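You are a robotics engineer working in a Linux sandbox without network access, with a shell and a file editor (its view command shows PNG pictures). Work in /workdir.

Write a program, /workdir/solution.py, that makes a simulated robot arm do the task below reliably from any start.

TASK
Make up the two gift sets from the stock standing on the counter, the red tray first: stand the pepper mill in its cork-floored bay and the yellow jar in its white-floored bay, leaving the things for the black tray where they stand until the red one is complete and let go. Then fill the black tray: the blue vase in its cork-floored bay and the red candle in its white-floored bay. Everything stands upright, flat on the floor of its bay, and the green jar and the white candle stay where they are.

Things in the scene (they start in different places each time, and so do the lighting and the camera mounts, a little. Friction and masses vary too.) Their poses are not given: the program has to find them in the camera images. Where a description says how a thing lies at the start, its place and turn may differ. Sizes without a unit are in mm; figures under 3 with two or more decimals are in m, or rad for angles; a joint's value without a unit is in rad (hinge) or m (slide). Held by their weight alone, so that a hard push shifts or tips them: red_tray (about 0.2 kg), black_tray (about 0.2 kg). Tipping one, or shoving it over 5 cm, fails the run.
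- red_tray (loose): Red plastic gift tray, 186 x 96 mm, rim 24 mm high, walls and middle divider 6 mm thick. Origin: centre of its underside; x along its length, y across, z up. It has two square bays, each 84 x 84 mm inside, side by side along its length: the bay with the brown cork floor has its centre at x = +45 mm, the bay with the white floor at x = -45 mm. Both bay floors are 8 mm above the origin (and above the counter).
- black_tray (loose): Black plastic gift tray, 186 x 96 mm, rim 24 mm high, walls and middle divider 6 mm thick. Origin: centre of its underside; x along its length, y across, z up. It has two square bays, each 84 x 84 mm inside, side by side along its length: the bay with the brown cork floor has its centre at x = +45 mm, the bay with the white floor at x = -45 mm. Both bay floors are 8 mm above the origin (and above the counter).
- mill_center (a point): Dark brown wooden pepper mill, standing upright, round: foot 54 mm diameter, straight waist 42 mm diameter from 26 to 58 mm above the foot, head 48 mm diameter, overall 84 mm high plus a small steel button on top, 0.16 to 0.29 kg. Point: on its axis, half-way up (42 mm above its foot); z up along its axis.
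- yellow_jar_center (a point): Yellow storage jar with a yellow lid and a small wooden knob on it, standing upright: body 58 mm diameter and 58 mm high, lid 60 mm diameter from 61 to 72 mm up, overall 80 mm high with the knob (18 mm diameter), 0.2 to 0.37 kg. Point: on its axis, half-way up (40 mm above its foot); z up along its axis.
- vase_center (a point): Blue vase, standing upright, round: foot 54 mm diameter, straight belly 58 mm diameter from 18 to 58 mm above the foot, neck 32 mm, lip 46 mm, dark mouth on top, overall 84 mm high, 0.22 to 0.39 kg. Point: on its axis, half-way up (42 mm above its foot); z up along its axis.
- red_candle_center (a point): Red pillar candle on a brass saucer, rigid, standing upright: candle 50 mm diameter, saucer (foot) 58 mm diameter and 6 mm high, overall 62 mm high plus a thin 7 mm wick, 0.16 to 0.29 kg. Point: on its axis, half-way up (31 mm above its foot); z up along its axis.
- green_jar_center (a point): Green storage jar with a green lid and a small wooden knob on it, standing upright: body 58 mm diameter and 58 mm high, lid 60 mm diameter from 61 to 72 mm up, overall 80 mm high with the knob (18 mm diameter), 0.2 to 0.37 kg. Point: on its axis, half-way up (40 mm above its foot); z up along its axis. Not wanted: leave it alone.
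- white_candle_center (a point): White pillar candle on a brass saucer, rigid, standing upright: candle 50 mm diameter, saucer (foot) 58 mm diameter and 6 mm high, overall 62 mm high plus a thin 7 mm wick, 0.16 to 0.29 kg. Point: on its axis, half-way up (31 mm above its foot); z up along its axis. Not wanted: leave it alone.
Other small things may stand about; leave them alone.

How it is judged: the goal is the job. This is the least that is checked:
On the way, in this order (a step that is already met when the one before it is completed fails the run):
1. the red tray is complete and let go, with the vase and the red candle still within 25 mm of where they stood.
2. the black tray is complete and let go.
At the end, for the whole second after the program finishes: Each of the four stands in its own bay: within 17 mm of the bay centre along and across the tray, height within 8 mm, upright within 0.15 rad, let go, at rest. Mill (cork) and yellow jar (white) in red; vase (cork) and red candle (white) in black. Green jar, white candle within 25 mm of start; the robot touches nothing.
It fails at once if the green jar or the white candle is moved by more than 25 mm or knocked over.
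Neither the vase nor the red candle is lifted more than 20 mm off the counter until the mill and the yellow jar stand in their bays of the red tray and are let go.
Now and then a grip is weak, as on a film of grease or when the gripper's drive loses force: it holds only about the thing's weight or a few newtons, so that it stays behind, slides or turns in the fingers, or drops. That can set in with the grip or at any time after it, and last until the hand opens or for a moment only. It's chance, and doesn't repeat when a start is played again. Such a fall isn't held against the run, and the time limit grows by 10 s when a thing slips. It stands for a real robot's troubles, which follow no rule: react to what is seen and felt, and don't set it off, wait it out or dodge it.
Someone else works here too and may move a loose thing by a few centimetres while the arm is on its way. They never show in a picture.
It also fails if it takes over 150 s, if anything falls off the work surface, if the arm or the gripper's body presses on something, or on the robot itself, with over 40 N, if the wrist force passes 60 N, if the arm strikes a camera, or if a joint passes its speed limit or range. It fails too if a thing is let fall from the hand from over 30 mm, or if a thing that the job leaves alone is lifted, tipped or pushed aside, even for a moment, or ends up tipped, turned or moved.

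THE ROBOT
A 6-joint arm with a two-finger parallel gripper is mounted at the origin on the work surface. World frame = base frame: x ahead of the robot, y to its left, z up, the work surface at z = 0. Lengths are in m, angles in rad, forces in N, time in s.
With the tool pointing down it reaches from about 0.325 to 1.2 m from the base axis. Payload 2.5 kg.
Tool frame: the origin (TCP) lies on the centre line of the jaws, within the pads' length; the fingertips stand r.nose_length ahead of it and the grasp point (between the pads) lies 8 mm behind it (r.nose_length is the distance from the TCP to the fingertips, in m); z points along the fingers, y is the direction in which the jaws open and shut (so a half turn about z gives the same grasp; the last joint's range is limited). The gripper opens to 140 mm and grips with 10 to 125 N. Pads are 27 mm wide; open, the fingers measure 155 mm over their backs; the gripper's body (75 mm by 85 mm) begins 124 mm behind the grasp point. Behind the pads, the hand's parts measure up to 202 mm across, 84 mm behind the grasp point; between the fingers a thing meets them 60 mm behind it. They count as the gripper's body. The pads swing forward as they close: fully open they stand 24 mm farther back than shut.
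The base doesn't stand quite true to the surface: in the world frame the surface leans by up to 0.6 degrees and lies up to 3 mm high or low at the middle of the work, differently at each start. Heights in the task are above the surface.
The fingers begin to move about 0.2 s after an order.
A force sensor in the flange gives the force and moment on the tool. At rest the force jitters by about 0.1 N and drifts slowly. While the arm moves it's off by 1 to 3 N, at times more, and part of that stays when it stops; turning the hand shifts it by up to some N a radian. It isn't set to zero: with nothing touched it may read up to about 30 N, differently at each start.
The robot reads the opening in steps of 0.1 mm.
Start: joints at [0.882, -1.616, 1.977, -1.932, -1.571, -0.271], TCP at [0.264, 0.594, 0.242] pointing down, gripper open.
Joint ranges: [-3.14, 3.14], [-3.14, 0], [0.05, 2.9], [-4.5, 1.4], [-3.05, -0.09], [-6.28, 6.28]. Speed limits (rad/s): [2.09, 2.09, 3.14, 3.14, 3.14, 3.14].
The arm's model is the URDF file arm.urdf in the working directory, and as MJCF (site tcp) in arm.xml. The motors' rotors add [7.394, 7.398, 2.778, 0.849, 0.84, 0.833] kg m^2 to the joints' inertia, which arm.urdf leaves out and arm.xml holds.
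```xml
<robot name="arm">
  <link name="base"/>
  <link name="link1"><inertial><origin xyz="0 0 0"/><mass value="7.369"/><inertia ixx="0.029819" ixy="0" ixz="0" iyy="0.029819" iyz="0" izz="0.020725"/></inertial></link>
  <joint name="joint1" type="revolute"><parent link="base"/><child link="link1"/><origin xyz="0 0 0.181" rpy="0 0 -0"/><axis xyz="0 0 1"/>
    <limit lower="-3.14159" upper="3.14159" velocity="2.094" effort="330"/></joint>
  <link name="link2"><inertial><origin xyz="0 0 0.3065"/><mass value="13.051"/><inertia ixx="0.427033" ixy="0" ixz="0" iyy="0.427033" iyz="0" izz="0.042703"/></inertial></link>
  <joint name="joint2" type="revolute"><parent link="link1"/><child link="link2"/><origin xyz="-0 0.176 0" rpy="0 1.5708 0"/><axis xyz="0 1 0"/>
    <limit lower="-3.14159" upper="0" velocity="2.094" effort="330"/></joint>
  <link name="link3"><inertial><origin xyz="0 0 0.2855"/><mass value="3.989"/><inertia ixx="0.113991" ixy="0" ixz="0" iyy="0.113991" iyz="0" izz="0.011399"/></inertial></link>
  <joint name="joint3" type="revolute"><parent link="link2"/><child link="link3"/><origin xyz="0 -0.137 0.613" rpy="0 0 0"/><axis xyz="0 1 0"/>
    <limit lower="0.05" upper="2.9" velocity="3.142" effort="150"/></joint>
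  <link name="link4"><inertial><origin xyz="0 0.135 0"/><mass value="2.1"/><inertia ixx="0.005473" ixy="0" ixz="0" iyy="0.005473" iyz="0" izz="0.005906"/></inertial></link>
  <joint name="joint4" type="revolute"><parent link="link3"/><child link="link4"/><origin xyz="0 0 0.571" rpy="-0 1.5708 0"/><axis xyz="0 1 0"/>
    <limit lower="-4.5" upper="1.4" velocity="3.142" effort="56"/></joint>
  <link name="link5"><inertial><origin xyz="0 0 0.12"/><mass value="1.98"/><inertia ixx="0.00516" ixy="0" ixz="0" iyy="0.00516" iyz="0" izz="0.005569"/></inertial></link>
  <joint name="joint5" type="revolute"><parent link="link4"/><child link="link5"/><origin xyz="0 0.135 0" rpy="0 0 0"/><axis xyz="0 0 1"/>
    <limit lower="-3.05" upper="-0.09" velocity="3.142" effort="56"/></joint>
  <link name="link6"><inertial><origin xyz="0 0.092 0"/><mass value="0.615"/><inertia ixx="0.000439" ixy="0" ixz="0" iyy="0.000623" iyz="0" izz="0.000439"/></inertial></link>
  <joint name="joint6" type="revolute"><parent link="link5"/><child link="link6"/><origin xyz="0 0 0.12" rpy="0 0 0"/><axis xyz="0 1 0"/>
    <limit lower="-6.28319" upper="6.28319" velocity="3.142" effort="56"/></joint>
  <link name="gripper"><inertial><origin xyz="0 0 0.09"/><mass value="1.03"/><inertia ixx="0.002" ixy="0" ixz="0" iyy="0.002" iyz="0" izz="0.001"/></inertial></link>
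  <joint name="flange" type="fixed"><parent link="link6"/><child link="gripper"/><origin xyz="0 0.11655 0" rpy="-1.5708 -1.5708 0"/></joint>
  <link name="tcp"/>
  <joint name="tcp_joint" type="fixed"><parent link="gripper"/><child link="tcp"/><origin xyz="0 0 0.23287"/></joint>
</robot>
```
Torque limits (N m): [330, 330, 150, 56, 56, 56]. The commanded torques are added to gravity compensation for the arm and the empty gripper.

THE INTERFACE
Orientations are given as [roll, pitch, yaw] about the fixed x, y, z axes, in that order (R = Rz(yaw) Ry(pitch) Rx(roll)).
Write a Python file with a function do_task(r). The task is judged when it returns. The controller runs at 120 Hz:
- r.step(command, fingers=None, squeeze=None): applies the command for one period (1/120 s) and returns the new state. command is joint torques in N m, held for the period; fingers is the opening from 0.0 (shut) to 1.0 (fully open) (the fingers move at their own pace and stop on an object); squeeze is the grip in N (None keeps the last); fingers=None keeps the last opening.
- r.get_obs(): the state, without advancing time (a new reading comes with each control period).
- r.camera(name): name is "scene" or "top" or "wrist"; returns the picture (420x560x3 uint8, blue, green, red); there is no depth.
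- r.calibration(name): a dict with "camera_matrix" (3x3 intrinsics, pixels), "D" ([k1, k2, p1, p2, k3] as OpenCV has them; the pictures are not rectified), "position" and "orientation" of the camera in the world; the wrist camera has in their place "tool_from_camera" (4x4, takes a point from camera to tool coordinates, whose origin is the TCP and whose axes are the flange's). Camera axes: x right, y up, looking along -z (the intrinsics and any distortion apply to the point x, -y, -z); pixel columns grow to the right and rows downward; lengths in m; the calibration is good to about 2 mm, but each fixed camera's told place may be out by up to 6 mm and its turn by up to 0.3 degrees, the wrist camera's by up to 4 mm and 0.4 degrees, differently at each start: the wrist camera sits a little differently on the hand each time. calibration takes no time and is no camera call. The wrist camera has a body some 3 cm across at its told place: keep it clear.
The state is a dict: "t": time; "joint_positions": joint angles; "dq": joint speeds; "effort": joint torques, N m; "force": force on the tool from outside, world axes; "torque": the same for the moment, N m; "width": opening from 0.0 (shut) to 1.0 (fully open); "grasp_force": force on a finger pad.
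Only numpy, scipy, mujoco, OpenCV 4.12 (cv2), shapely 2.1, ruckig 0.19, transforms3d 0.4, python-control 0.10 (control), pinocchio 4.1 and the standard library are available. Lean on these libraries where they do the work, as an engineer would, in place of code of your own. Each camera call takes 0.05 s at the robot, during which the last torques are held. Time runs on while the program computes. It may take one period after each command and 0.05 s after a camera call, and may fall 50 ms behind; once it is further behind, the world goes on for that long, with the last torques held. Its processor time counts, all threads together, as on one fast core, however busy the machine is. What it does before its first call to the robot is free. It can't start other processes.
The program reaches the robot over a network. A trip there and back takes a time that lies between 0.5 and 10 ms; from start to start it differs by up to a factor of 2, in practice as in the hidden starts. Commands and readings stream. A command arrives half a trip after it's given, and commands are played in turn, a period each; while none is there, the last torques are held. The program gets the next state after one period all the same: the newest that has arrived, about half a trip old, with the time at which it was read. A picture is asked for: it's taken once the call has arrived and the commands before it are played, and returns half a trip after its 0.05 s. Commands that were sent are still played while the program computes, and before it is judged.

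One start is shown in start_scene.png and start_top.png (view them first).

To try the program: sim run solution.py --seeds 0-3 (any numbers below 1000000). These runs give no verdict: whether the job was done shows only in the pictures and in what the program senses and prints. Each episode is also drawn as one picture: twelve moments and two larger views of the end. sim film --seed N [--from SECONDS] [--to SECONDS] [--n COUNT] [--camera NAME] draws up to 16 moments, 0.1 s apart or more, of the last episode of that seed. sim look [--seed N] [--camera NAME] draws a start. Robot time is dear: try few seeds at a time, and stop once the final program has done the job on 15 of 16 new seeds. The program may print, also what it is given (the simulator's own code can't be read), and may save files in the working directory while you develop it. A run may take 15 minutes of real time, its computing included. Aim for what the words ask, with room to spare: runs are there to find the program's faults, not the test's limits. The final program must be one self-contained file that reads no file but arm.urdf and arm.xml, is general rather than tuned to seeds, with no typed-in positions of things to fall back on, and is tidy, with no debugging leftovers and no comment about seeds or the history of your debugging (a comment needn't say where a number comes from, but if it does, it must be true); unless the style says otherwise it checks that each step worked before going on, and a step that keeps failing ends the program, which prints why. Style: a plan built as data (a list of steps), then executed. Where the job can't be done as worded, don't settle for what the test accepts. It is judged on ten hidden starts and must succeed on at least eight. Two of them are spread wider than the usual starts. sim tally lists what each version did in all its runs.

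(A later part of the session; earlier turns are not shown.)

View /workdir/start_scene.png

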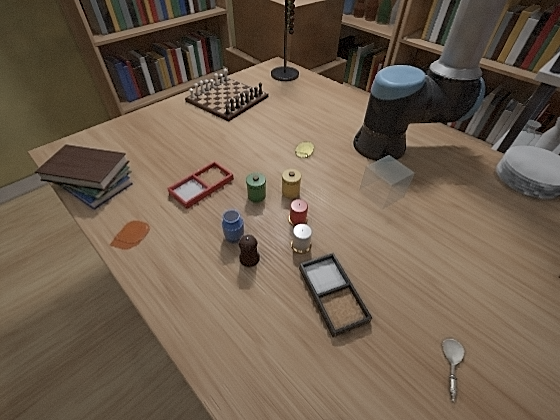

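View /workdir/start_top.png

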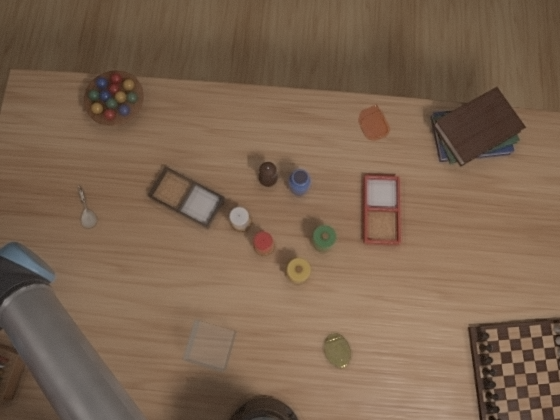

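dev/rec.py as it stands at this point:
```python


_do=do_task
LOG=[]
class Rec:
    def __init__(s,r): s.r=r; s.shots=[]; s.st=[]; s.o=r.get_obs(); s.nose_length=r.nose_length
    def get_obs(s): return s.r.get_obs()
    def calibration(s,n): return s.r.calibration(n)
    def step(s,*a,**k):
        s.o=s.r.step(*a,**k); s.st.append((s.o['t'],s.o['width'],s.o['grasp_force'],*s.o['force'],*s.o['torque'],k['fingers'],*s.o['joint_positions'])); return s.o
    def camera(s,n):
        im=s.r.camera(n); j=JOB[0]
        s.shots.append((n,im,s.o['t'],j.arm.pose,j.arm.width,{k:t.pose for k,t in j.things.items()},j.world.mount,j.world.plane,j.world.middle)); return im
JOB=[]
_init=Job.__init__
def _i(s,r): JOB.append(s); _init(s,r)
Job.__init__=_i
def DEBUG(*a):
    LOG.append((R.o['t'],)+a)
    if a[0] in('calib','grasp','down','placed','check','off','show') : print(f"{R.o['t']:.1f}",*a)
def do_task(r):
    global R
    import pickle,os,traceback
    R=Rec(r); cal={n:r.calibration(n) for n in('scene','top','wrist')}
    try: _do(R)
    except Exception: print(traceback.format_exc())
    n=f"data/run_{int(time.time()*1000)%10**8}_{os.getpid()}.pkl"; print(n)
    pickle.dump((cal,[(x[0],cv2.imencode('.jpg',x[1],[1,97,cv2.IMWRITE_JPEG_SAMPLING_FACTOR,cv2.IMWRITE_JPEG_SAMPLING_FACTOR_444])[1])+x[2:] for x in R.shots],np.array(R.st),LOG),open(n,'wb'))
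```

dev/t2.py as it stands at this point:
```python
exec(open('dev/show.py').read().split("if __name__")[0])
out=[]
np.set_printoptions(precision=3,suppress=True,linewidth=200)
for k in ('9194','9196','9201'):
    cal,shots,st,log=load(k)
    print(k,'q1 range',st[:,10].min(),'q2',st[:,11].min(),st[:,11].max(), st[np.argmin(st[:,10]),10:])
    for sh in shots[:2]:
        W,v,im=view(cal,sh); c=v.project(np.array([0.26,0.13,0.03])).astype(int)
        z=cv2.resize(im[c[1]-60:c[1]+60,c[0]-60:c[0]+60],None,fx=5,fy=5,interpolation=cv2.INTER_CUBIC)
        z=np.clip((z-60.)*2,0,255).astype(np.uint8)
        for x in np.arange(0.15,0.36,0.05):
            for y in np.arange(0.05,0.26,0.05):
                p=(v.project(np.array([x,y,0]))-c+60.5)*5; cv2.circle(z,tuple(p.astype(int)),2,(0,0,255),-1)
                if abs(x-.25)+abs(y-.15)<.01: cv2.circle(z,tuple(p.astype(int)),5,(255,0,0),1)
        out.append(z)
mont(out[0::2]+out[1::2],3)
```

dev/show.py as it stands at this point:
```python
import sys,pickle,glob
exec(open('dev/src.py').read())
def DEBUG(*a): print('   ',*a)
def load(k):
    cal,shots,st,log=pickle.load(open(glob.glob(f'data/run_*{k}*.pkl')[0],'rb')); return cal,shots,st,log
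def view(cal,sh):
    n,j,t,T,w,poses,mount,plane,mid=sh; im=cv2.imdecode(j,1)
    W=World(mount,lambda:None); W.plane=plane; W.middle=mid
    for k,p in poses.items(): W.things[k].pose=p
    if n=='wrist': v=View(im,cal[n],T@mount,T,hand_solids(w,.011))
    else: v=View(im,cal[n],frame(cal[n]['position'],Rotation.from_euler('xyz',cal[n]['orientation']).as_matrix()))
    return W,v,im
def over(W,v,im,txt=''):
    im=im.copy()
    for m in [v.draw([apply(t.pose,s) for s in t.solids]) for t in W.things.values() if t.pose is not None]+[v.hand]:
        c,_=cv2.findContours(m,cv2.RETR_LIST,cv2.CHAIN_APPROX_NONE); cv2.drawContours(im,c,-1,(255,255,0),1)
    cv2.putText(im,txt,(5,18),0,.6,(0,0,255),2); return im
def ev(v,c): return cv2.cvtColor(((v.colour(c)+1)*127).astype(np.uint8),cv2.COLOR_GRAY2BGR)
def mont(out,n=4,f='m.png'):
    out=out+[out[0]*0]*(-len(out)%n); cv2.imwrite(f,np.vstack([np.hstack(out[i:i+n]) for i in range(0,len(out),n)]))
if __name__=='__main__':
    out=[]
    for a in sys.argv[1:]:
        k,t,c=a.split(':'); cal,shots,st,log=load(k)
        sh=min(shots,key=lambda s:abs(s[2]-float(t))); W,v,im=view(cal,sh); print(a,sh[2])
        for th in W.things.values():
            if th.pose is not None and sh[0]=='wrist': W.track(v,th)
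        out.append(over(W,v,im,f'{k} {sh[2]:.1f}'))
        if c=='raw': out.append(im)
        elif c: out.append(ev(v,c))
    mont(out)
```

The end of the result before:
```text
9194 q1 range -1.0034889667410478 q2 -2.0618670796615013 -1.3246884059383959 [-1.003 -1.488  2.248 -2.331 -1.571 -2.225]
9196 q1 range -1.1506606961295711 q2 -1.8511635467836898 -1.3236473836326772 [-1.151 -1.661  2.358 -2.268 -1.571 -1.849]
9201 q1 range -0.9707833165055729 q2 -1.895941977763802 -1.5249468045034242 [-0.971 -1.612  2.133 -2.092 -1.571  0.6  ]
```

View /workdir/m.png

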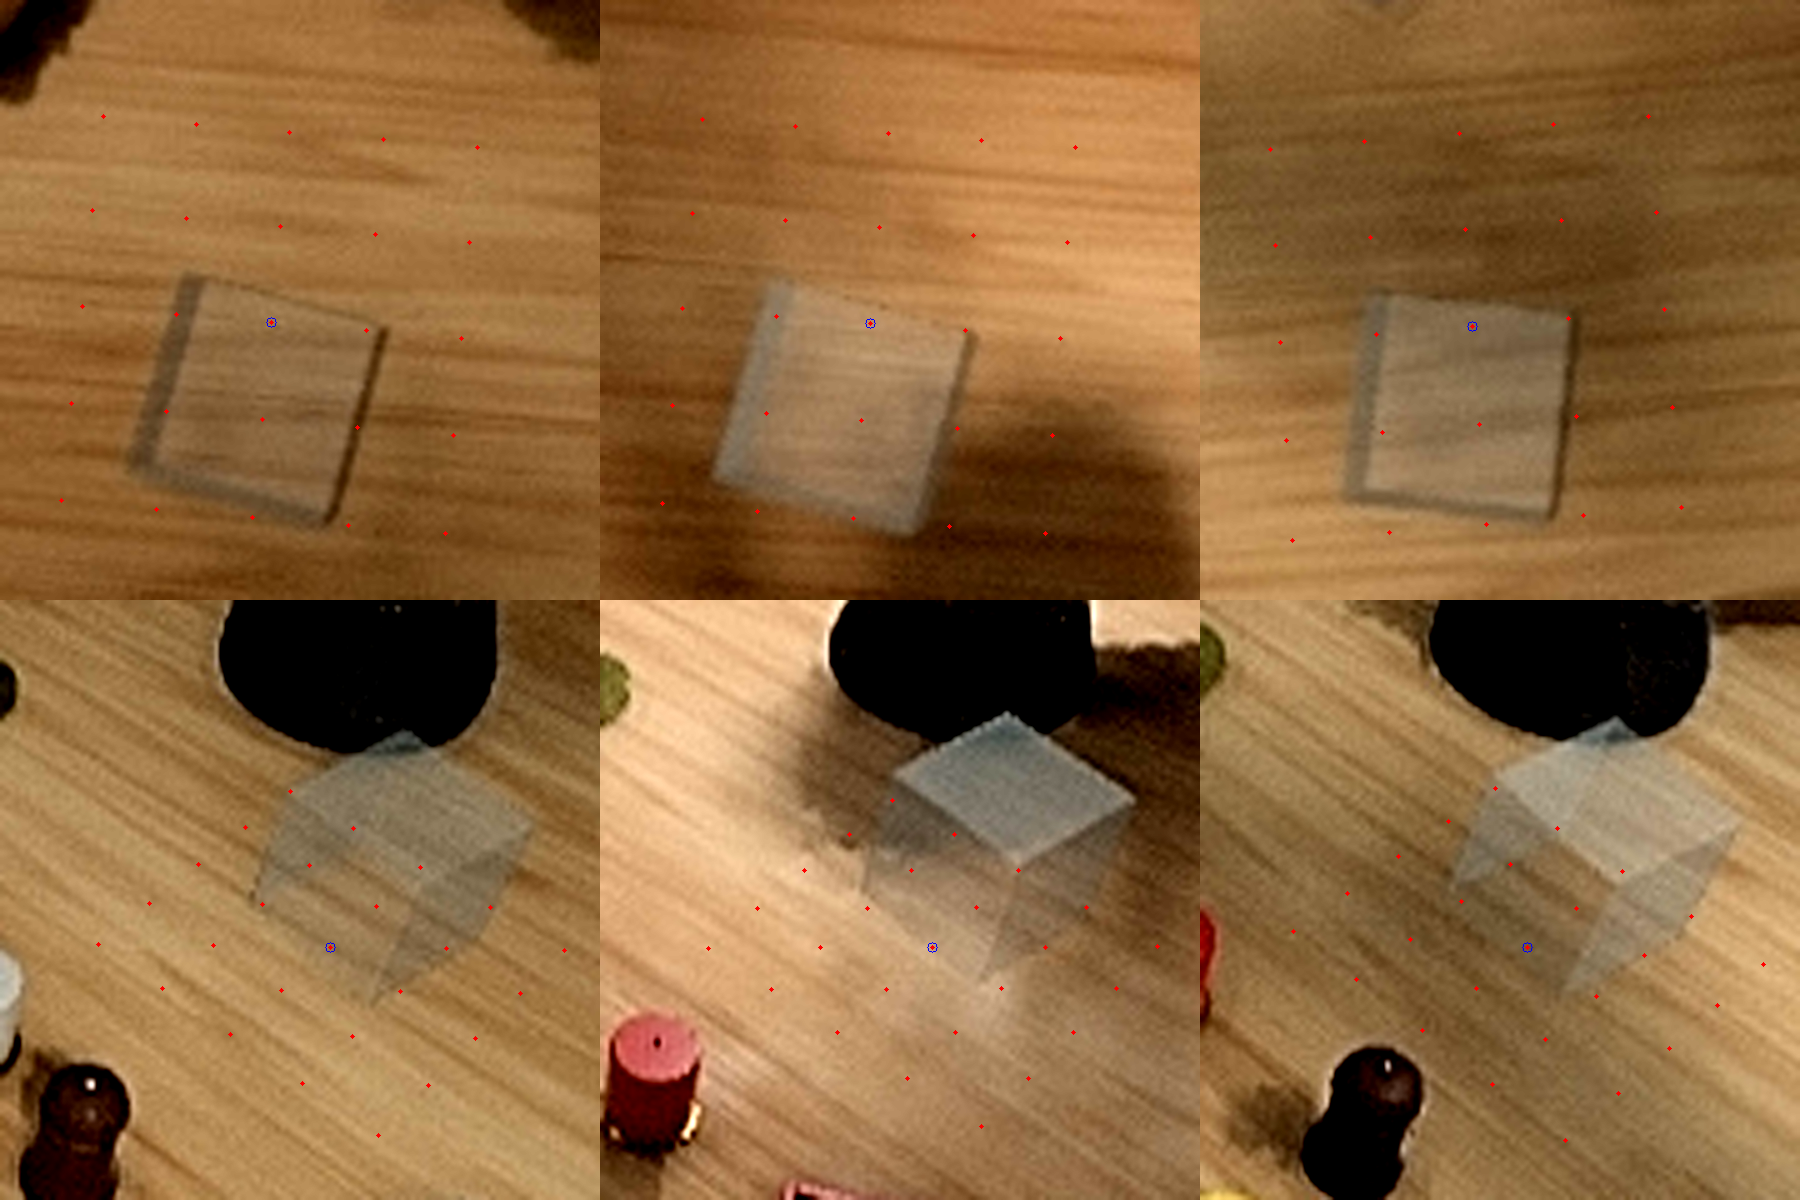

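```bash
cd /workdir; cat > dev/probe2_tail.py <<'EOF'

def do_task(r):
    a=Arm(r,[[9,9,9]])
    def go(q1,q2,v):
        q=np.array([q1,q2,0.3-q2,-np.pi/2-0.3,-np.pi/2,0]); q0=a.q_set.copy()
        a.path=CubicSpline([0,1],[q0,q]); L=np.abs(q-q0).max()
        rq=ruckig.InputParameter(1); rq.target_position=[1.]; rq.max_velocity=[v/L]; rq.max_acceleration=[3/L]; rq.max_jerk=[30/L]
        a.retime(rq); n=0; s=''
        while a.path is not None:
            a.tick(); n+=1
            e=a.q_set-a.state['joint_positions']
            if v<0.8 and n%15==0: print(f"{a.time:.2f}:{a.state['joint_positions'][0]:.2f}({e[0]*1e3:.1f})",end=' ',flush=True)
        print()
    side=0; ends=(-0.4,-1.35)
    go(ends[0],-1.45,1.0)
    for q2 in Q2S:
        go(ends[side],q2,1.0); print('q2',q2,flush=True); side=1-side; go(ends[side],q2,0.6)
EOF
(cat dev/src.py; echo "Q2S=(-1.45,-1.35,-1.25,-1.52,-1.9,-1.8,-1.72,-1.65,-1.58)"; cat dev/probe2_tail.py) > dev/probe2.py; sim run dev/probe2.py --seeds 6
```

```text
seed 6: stopped at 1.72 s: the program stopped with an error, or used up its computing time (1.72 s)
  peaks (forces smoothed over 0.04 s; joint_speed as a share of its limit): {'wrist_N': 3.83, 'joint_speed': 0.48}
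  printed:
    Traceback (most recent call last):
      File "/workdir/dev/probe2.py", line 964, in do_task
        go(ends[side],q2,1.0); print('q2',q2,flush=True); side=1-side; go(ends[side],q2,0.6)
        ~~^^^^^^^^^^^^^^^^^^^
      File "/workdir/dev/probe2.py", line 955, in go
        a.retime(rq); n=0; s=''
        ~~~~~~~~^^^^
      File "/workdir/dev/probe2.py", line 551, in retime
        ruckig.Ruckig(1).calculate(request, self.timing)
        ~~~~~~~~~~~~~~~~~~~~~~~~~~^^^^^^^^^^^^^^^^^^^^^^
    ruckig.RuckigError: 
    [ruckig] error in step 1, dof: 0 input: 
    inp.current_position = [0]
    inp.current_velocity = [0]
    inp.current_acceleration = [0]
    inp.target_position = [1]
    inp.target_velocity = [0]
    inp.target_acceleration = [0]
    inp.max_velocity = [9007199254740992]
    inp.max_acceleration = [2.702159776422298e+16]
    inp.max_jerk = [2.702159776422298e+17]
    inp.max_position = [inf]
    inp.min_position = [-inf]
    
seed 6 drawn, picture: /workdir/pics/film_7_6.png
1 run
```

```bash
cd /workdir; sed -i 's/L=np.abs(q-q0).max()/L=np.abs(q-q0).max()+1e-3/' dev/probe2.py dev/probe2_tail.py; sim run dev/probe2.py --seeds 6
```

```text
seed 6: stopped at 10.02 s: the arm or the gripper's body pressed on something with over 40 N (arm upper on acrylic_display_cube_near4_c0) (10.02 s)
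  peaks (forces smoothed over 0.04 s; joint_speed as a share of its limit): {'wrist_N': 4.28, 'joint_speed': 0.48}
  printed:
    
    
    q2 -1.45
    1.97:-0.41(1.3) 2.09:-0.46(5.0) 2.22:-0.54(5.7) 2.34:-0.61(5.3) 2.47:-0.68(5.1) 2.59:-0.76(5.0) 2.72:-0.83(5.0) 2.84:-0.91(5.0) 2.97:-0.98(4.9) 3.09:-1.06(4.9) 3.22:-1.13(5.0) 3.34:-1.21(5.1) 3.47:-1.28(5.0) 3.59:-1.34(2.4) 3.72:-1.35(-0.5) 
    
    q2 -1.35
    4.36:-1.34(-1.5) 4.48:-1.29(-4.9) 4.61:-1.21(-5.7) 4.73:-1.14(-5.3) 4.86:-1.07(-5.1) 4.98:-0.99(-5.0) 5.11:-0.92(-5.0) 5.23:-0.84(-5.0) 5.36:-0.77(-5.0) 5.48:-0.69(-5.0) 5.61:-0.62(-5.0) 5.73:-0.54(-5.0) 5.86:-0.47(-4.9) 5.98:-0.41(-2.4) 6.11:-0.40(0.6) 
    
    q2 -1.25
    6.75:-0.41(1.4) 6.88:-0.46(4.9) 7.00:-0.54(5.6) 7.12:-0.61(5.2) 7.25:-0.68(5.0) 7.38:-0.76(5.0) 7.50:-0.83(5.0) 7.62:-0.91(5.0) 7.75:-0.98(5.0) 7.88:-1.06(5.0) 8.00:-1.13(5.0) 8.12:-1.21(5.0) 8.25:-1.28(4.9) 8.38:-1.34(2.4) 8.50:-1.35(-0.6) 
    
    q2 -1.52
    9.38:-1.34(-1.5) 9.50:-1.29(-4.9) 9.62:-1.21(-5.6) 9.75:-1.14(-5.2) 9.88:-1.07(-5.0) 10.00:-0.99(-4.6) 
seed 6 drawn, picture: /workdir/pics/film_8_6.png
1 run
```

```bash
cd /workdir; (cat dev/src.py; echo "Q2S=(-2.05,-1.9,-1.8,-1.73,-1.67,-1.62,-1.57)"; cat dev/probe2_tail.py) > dev/probe2.py; sed -i 's/go(ends\[0\],-1.45,1.0)/go(ends[0],-1.9,1.0)/' dev/probe2.py; sim run dev/probe2.py --seeds 6
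```

```text
seed 6: stopped at 3.33 s: the arm or the gripper's body pressed on something with over 40 N (arm upper on acrylic_display_cube_near4_c0) (3.33 s)
  peaks (forces smoothed over 0.04 s; joint_speed as a share of its limit): {'wrist_N': 3.01, 'joint_speed': 0.48}
  printed:
    
    
    q2 -2.05
    2.42:-0.41(1.5) 2.55:-0.46(5.0) 2.67:-0.54(5.6) 2.80:-0.61(5.3) 2.92:-0.68(5.1) 3.05:-0.76(5.0) 3.17:-0.83(5.0) 3.30:-0.91(4.5) 
seed 6 drawn, picture: /workdir/pics/film_9_6.png
1 run
```

```bash
cd /workdir; python3 - <<'EOF'
t=open('dev/probe2_tail.py').read()
t=t.replace("    a=Arm(r,[[9,9,9]])\n","""    import pickle,os
    cal={n:r.calibration(n) for n in('scene','top','wrist')}
    pickle.dump((cal,r.camera('top'),r.camera('scene')),open(f'data/start_{os.getpid()}.pkl','wb'))
    a=Arm(r,[[9,9,9]])
""").replace("ends=(-0.4,-1.35)","ends=(-0.7,-1.2)").replace("go(ends[0],-1.45,1.0)","go(ends[0],-1.35,1.5)").replace("n%15==0","n%8==0").replace("""{a.time:.2f}:{a.state['joint_positions'][0]:.2f}({e[0]*1e3:.1f})""","""{a.state['joint_positions'][0]:.2f}""").replace("        print()\n","")
open('dev/probe2.py','w').write(open('dev/src.py').read()+"Q2S=(-1.35,-1.6,-1.8)\n"+t)
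EOF
sim run dev/probe2.py --seeds 7-18 | grep -v -e peaks -e drawn -e printed
```

```text
seed 7: ran (7.98 s)
    q2 -1.35
    -0.70 -0.71 -0.73 -0.77 -0.81 -0.85 -0.89 -0.93 -0.97 -1.01 -1.05 -1.09 -1.13 -1.16 -1.19 -1.20 -1.20 q2 -1.6
    -1.20 -1.19 -1.17 -1.13 -1.09 -1.05 -1.01 -0.97 -0.93 -0.89 -0.85 -0.81 -0.77 -0.74 -0.71 -0.70 -0.70 q2 -1.8
    -0.70 -0.71 -0.73 -0.77 -0.81 -0.85 -0.89 -0.93 -0.97 -1.01 -1.05 -1.09 -1.13 -1.16 -1.19 -1.20 -1.20 
seed 8: ran (7.99 s)
    q2 -1.35
    -0.70 -0.71 -0.73 -0.77 -0.81 -0.85 -0.89 -0.93 -0.97 -1.01 -1.05 -1.09 -1.13 -1.17 -1.19 -1.20 -1.20 q2 -1.6
    -1.20 -1.19 -1.17 -1.13 -1.09 -1.05 -1.01 -0.97 -0.93 -0.89 -0.85 -0.81 -0.77 -0.73 -0.71 -0.70 -0.70 q2 -1.8
    -0.70 -0.71 -0.73 -0.77 -0.81 -0.85 -0.89 -0.93 -0.97 -1.01 -1.05 -1.09 -1.13 -1.17 -1.19 -1.20 -1.20 
seed 9: ran (7.98 s)
    q2 -1.35
    -0.70 -0.71 -0.73 -0.77 -0.81 -0.85 -0.89 -0.93 -0.97 -1.01 -1.05 -1.09 -1.13 -1.16 -1.19 -1.20 -1.20 q2 -1.6
    -1.20 -1.19 -1.17 -1.13 -1.09 -1.05 -1.01 -0.97 -0.93 -0.89 -0.85 -0.81 -0.77 -0.74 -0.71 -0.70 -0.70 q2 -1.8
    -0.70 -0.71 -0.73 -0.77 -0.81 -0.85 -0.89 -0.93 -0.97 -1.01 -1.05 -1.09 -1.13 -1.16 -1.19 -1.20 -1.20 
seed 10: ran (7.99 s)
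    q2 -1.35
    -0.70 -0.71 -0.73 -0.77 -0.81 -0.85 -0.89 -0.93 -0.97 -1.01 -1.05 -1.09 -1.13 -1.17 -1.19 -1.20 -1.20 q2 -1.6
    -1.20 -1.19 -1.17 -1.13 -1.09 -1.05 -1.01 -0.97 -0.93 -0.89 -0.85 -0.81 -0.77 -0.73 -0.71 -0.70 -0.70 q2 -1.8
    -0.70 -0.71 -0.73 -0.77 -0.81 -0.85 -0.89 -0.93 -0.97 -1.01 -1.05 -1.09 -1.13 -1.17 -1.19 -1.20 -1.20 
seed 11: ran (7.99 s)
    q2 -1.35
    -0.70 -0.71 -0.73 -0.77 -0.81 -0.85 -0.89 -0.93 -0.97 -1.01 -1.05 -1.09 -1.13 -1.17 -1.19 -1.20 -1.20 q2 -1.6
    -1.20 -1.19 -1.17 -1.13 -1.09 -1.05 -1.01 -0.97 -0.93 -0.89 -0.85 -0.81 -0.77 -0.73 -0.71 -0.70 -0.70 q2 -1.8
    -0.70 -0.71 -0.73 -0.77 -0.81 -0.85 -0.89 -0.93 -0.97 -1.01 -1.05 -1.09 -1.13 -1.17 -1.19 -1.20 -1.20 
seed 12: ran (7.98 s)
    q2 -1.35
    -0.70 -0.71 -0.73 -0.77 -0.81 -0.85 -0.89 -0.93 -0.97 -1.01 -1.05 -1.09 -1.13 -1.16 -1.19 -1.20 -1.20 q2 -1.6
    -1.20 -1.19 -1.17 -1.13 -1.09 -1.05 -1.01 -0.97 -0.93 -0.89 -0.85 -0.81 -0.77 -0.74 -0.71 -0.70 -0.70 q2 -1.8
    -0.70 -0.71 -0.73 -0.77 -0.81 -0.85 -0.89 -0.93 -0.97 -1.01 -1.05 -1.09 -1.13 -1.16 -1.19 -1.20 -1.20 
seed 13: ran (7.98 s)
    q2 -1.35
    -0.70 -0.71 -0.73 -0.77 -0.81 -0.85 -0.89 -0.93 -0.97 -1.01 -1.05 -1.09 -1.13 -1.16 -1.19 -1.20 -1.20 q2 -1.6
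    -1.20 -1.19 -1.17 -1.13 -1.09 -1.05 -1.01 -0.97 -0.93 -0.89 -0.85 -0.81 -0.77 -0.74 -0.71 -0.70 -0.70 q2 -1.8
    -0.70 -0.71 -0.73 -0.77 -0.81 -0.85 -0.89 -0.93 -0.97 -1.01 -1.05 -1.09 -1.13 -1.16 -1.19 -1.20 -1.20 
seed 14: ran (7.99 s)
    q2 -1.35
    -0.70 -0.71 -0.73 -0.77 -0.81 -0.85 -0.89 -0.93 -0.97 -1.01 -1.05 -1.09 -1.13 -1.17 -1.19 -1.20 -1.20 q2 -1.6
    -1.20 -1.19 -1.17 -1.13 -1.09 -1.05 -1.01 -0.97 -0.93 -0.89 -0.85 -0.81 -0.77 -0.73 -0.71 -0.70 -0.70 q2 -1.8
    -0.70 -0.71 -0.73 -0.77 -0.81 -0.85 -0.89 -0.93 -0.97 -1.01 -1.05 -1.09 -1.13 -1.17 -1.19 -1.20 -1.20 
seed 15: ran (7.98 s)
    q2 -1.35
    -0.70 -0.71 -0.73 -0.77 -0.81 -0.85 -0.89 -0.93 -0.97 -1.01 -1.05 -1.09 -1.13 -1.16 -1.19 -1.20 -1.20 q2 -1.6
    -1.20 -1.19 -1.17 -1.13 -1.09 -1.05 -1.01 -0.97 -0.93 -0.89 -0.85 -0.81 -0.77 -0.74 -0.71 -0.70 -0.70 q2 -1.8
    -0.70 -0.71 -0.73 -0.77 -0.81 -0.85 -0.89 -0.93 -0.97 -1.01 -1.05 -1.09 -1.13 -1.16 -1.19 -1.20 -1.20 
seed 16: ran (7.98 s)
    q2 -1.35
    -0.70 -0.71 -0.73 -0.77 -0.81 -0.85 -0.89 -0.93 -0.97 -1.01 -1.05 -1.09 -1.13 -1.16 -1.19 -1.20 -1.20 q2 -1.6
    -1.20 -1.19 -1.17 -1.13 -1.09 -1.05 -1.01 -0.97 -0.93 -0.89 -0.85 -0.81 -0.77 -0.74 -0.71 -0.70 -0.70 q2 -1.8
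    -0.70 -0.71 -0.73 -0.77 -0.81 -0.85 -0.89 -0.93 -0.97 -1.01 -1.05 -1.09 -1.13 -1.16 -1.19 -1.20 -1.20 
seed 17: ran (7.98 s)
    q2 -1.35
    -0.70 -0.71 -0.73 -0.77 -0.81 -0.85 -0.89 -0.93 -0.97 -1.01 -1.05 -1.09 -1.13 -1.16 -1.19 -1.20 -1.20 q2 -1.6
    -1.20 -1.19 -1.17 -1.13 -1.09 -1.05 -1.01 -0.97 -0.93 -0.89 -0.85 -0.81 -0.77 -0.74 -0.71 -0.70 -0.70 q2 -1.8
    -0.70 -0.71 -0.73 -0.77 -0.81 -0.85 -0.89 -0.93 -0.97 -1.01 -1.05 -1.09 -1.13 -1.16 -1.19 -1.20 -1.20 
seed 18: ran (7.99 s)
    q2 -1.35
    -0.70 -0.71 -0.73 -0.77 -0.81 -0.85 -0.89 -0.93 -0.97 -1.01 -1.05 -1.09 -1.13 -1.17 -1.19 -1.20 -1.20 q2 -1.6
    -1.20 -1.19 -1.17 -1.13 -1.09 -1.05 -1.01 -0.97 -0.93 -0.89 -0.85 -0.81 -0.77 -0.73 -0.71 -0.70 -0.70 q2 -1.8
    -0.70 -0.71 -0.73 -0.77 -0.81 -0.85 -0.89 -0.93 -0.97 -1.01 -1.05 -1.09 -1.13 -1.17 -1.19 -1.20 -1.20 
12 run
```

```bash
cd /workdir; cat > dev/t3.py <<'EOF'
exec(open('dev/show.py').read().split("if __name__")[0])
out=[]
for k,t in (('9194',25.8),('9194',23),('9196',16.6),('9196',73.5),('9201',12)):
    cal,shots,st,log=load(k); sh=min(shots,key=lambda s:abs(s[2]-t)); W,v,im=view(cal,sh)
    c=v.project(W.things['pepper mill'].centre).astype(int).clip(110,(450,310)); w=np.s_[c[1]-110:c[1]+110,c[0]-110:c[0]+110]
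    a,b,l=[f[w] for f in v.features]
    g=lambda x:cv2.applyColorMap(np.clip(x*127+127,0,255).astype(np.uint8),cv2.COLORMAP_JET)
    lg=cv2.GaussianBlur(np.dstack([a*2,b*3,l]),(0,0),1); e=np.sqrt((cv2.Sobel(lg,-1,1,0)**2+cv2.Sobel(lg,-1,0,1)**2).sum(2))
    out+=[cv2.resize(x,None,fx=1.7,fy=1.7) for x in (np.clip(im[w]*1.7,0,255).astype(np.uint8),g(a/.4),g(b/.2),g(l/1.2+.6),g(e*2-1))]
mont(out,5)
EOF
python3 dev/t3.py
```

View /workdir/m.png

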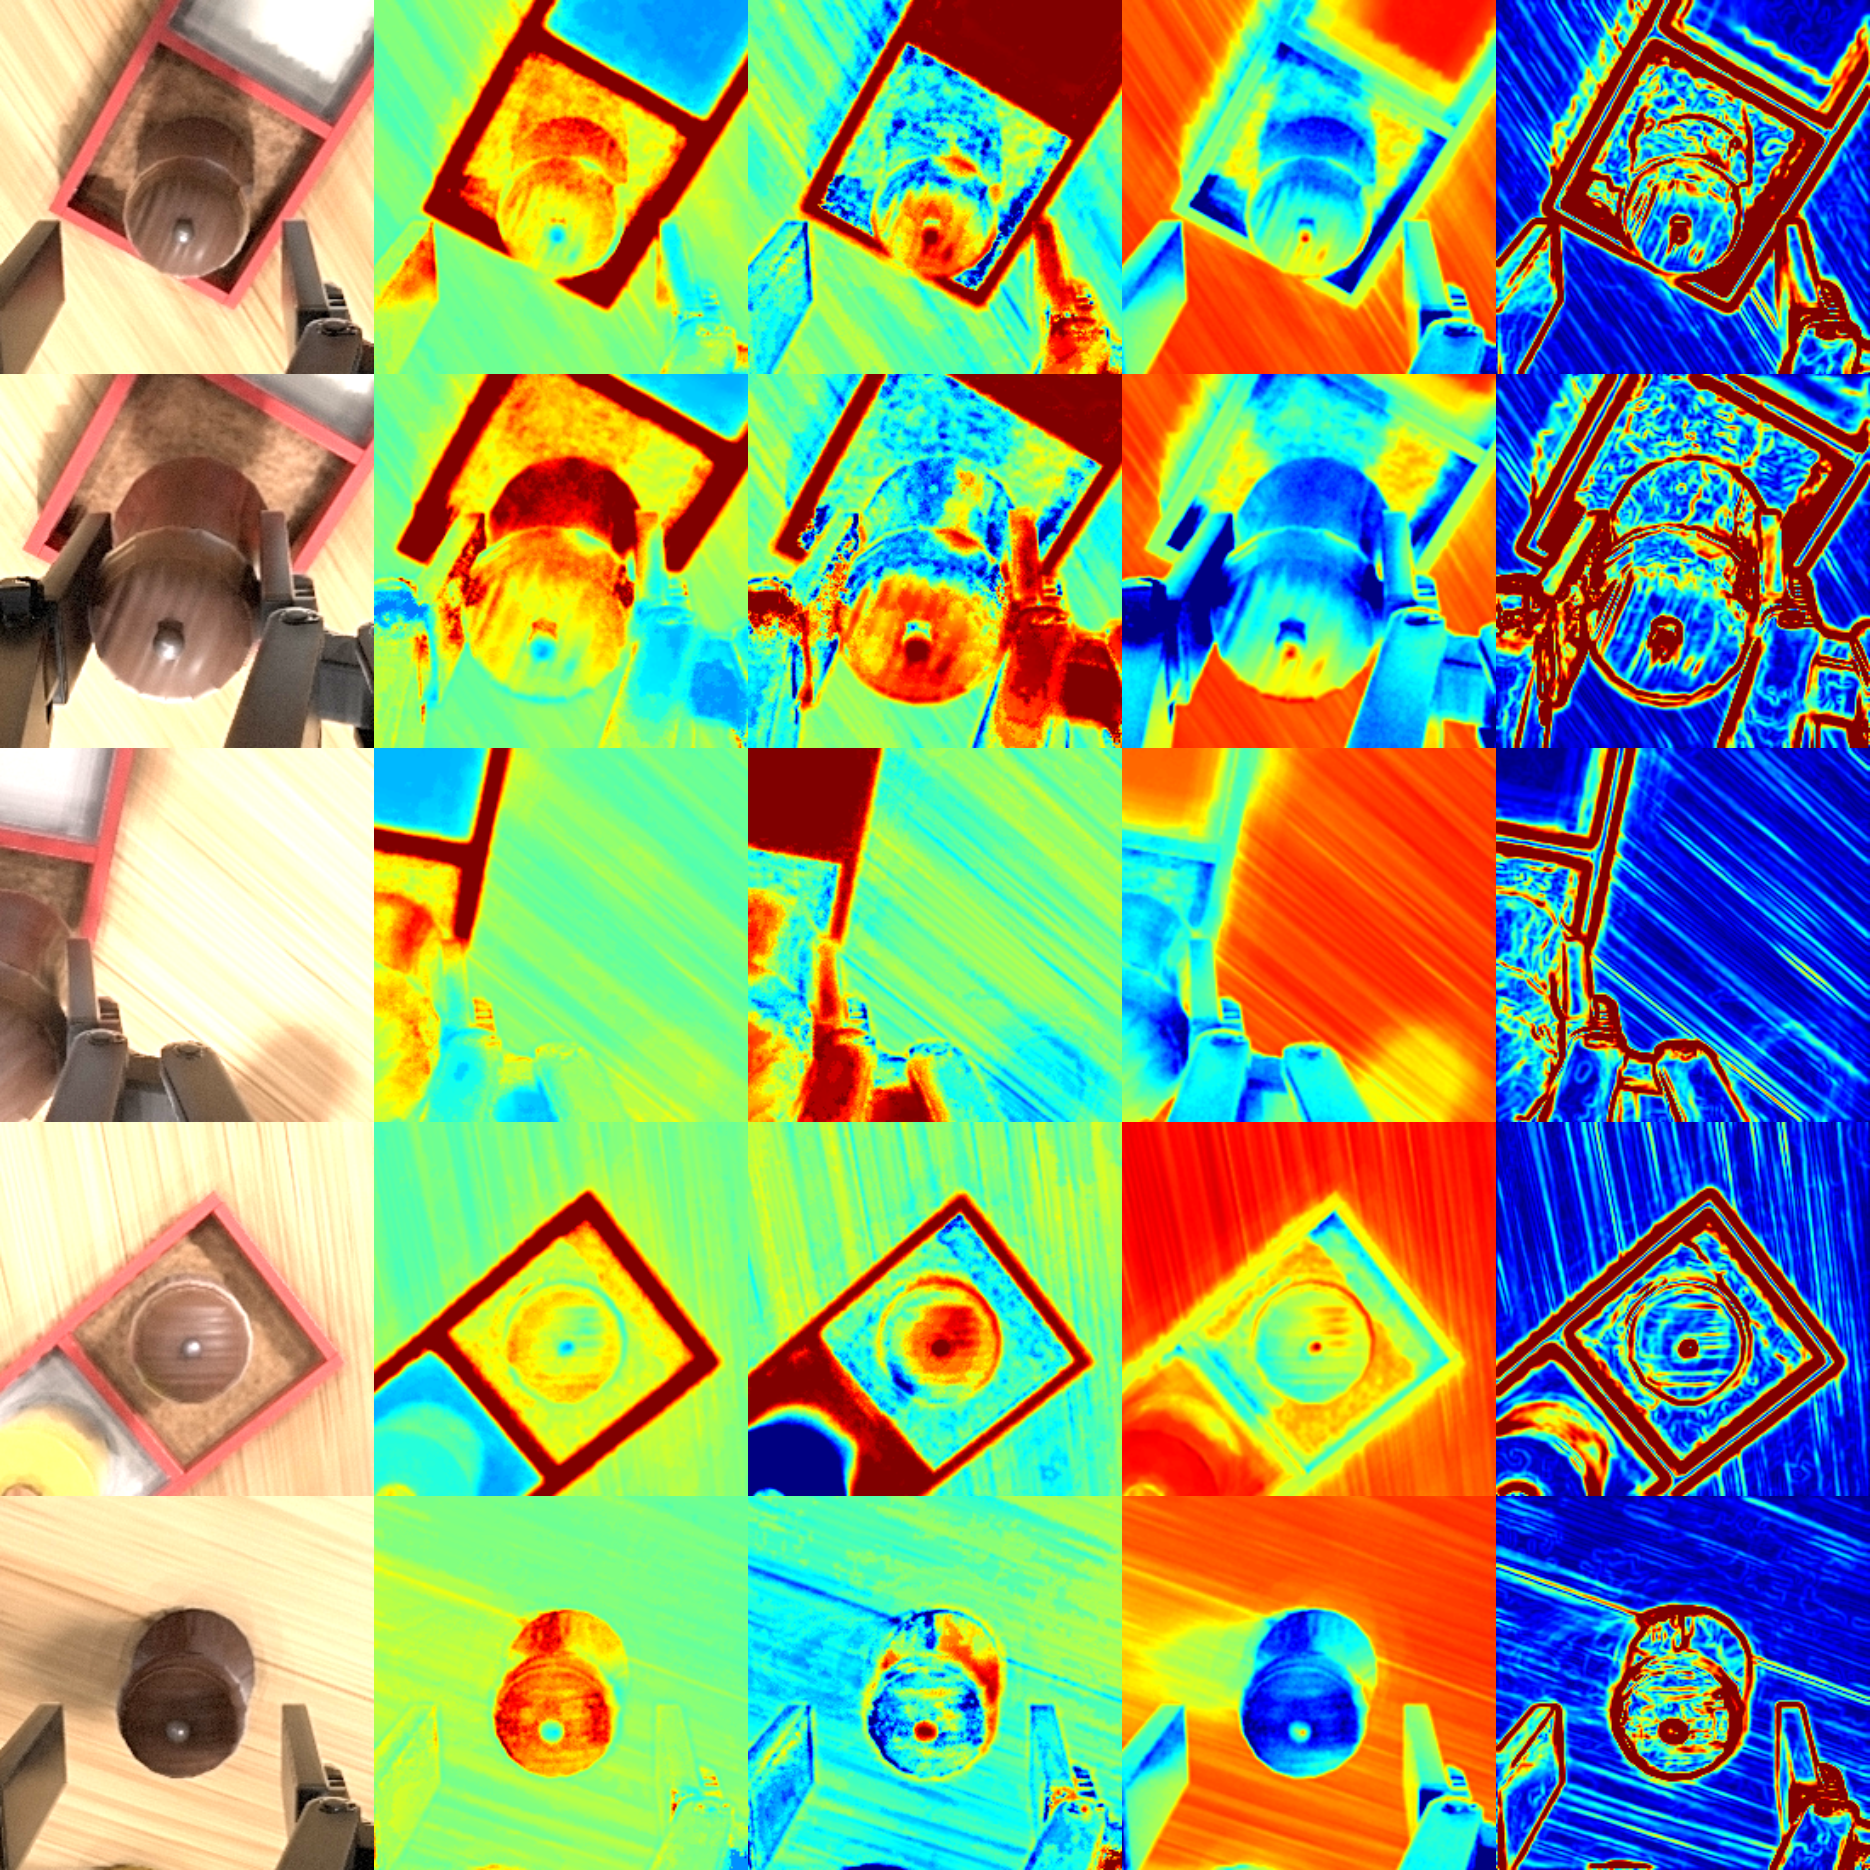

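```bash
cd /workdir; cat > dev/plot.py <<'EOF'
exec(open('dev/show.py').read().split("if __name__")[0])
import matplotlib; matplotlib.use('Agg'); import matplotlib.pyplot as P
cal,shots,st,log=load(sys.argv[1]); a,b=map(float,sys.argv[2:4])
st=st[(st[:,0]>a)&(st[:,0]<b)]
f,ax=P.subplots(4,1,figsize=(16,10),sharex=True)
ax[0].plot(st[:,0],st[:,3:6]-st[0,3:6]); ax[0].grid()
ax[1].plot(st[:,0],st[:,1]*140,st[:,0],st[:,2]); ax[1].grid()
h=np.array([(l[0],l[2]) for l in log if l[1]=='held' and a<l[0]<b]); ax[2].plot(*h.T,'o'); ax[2].grid()
class R0:
    def get_obs(s): return dict(joint_positions=st[0,10:],force=np.zeros(3))
A=Arm(R0(),[[9,9,9]]); X=np.array([A.forward(q)[:3,3] for q in st[:,10:]]); ax[3].plot(st[:,0],X-[X[0,0],X[0,1],0]); ax[3].grid()
P.tight_layout(); P.savefig('m.png')
EOF
python3 dev/plot.py 9194 12 47
```

View /workdir/m.png

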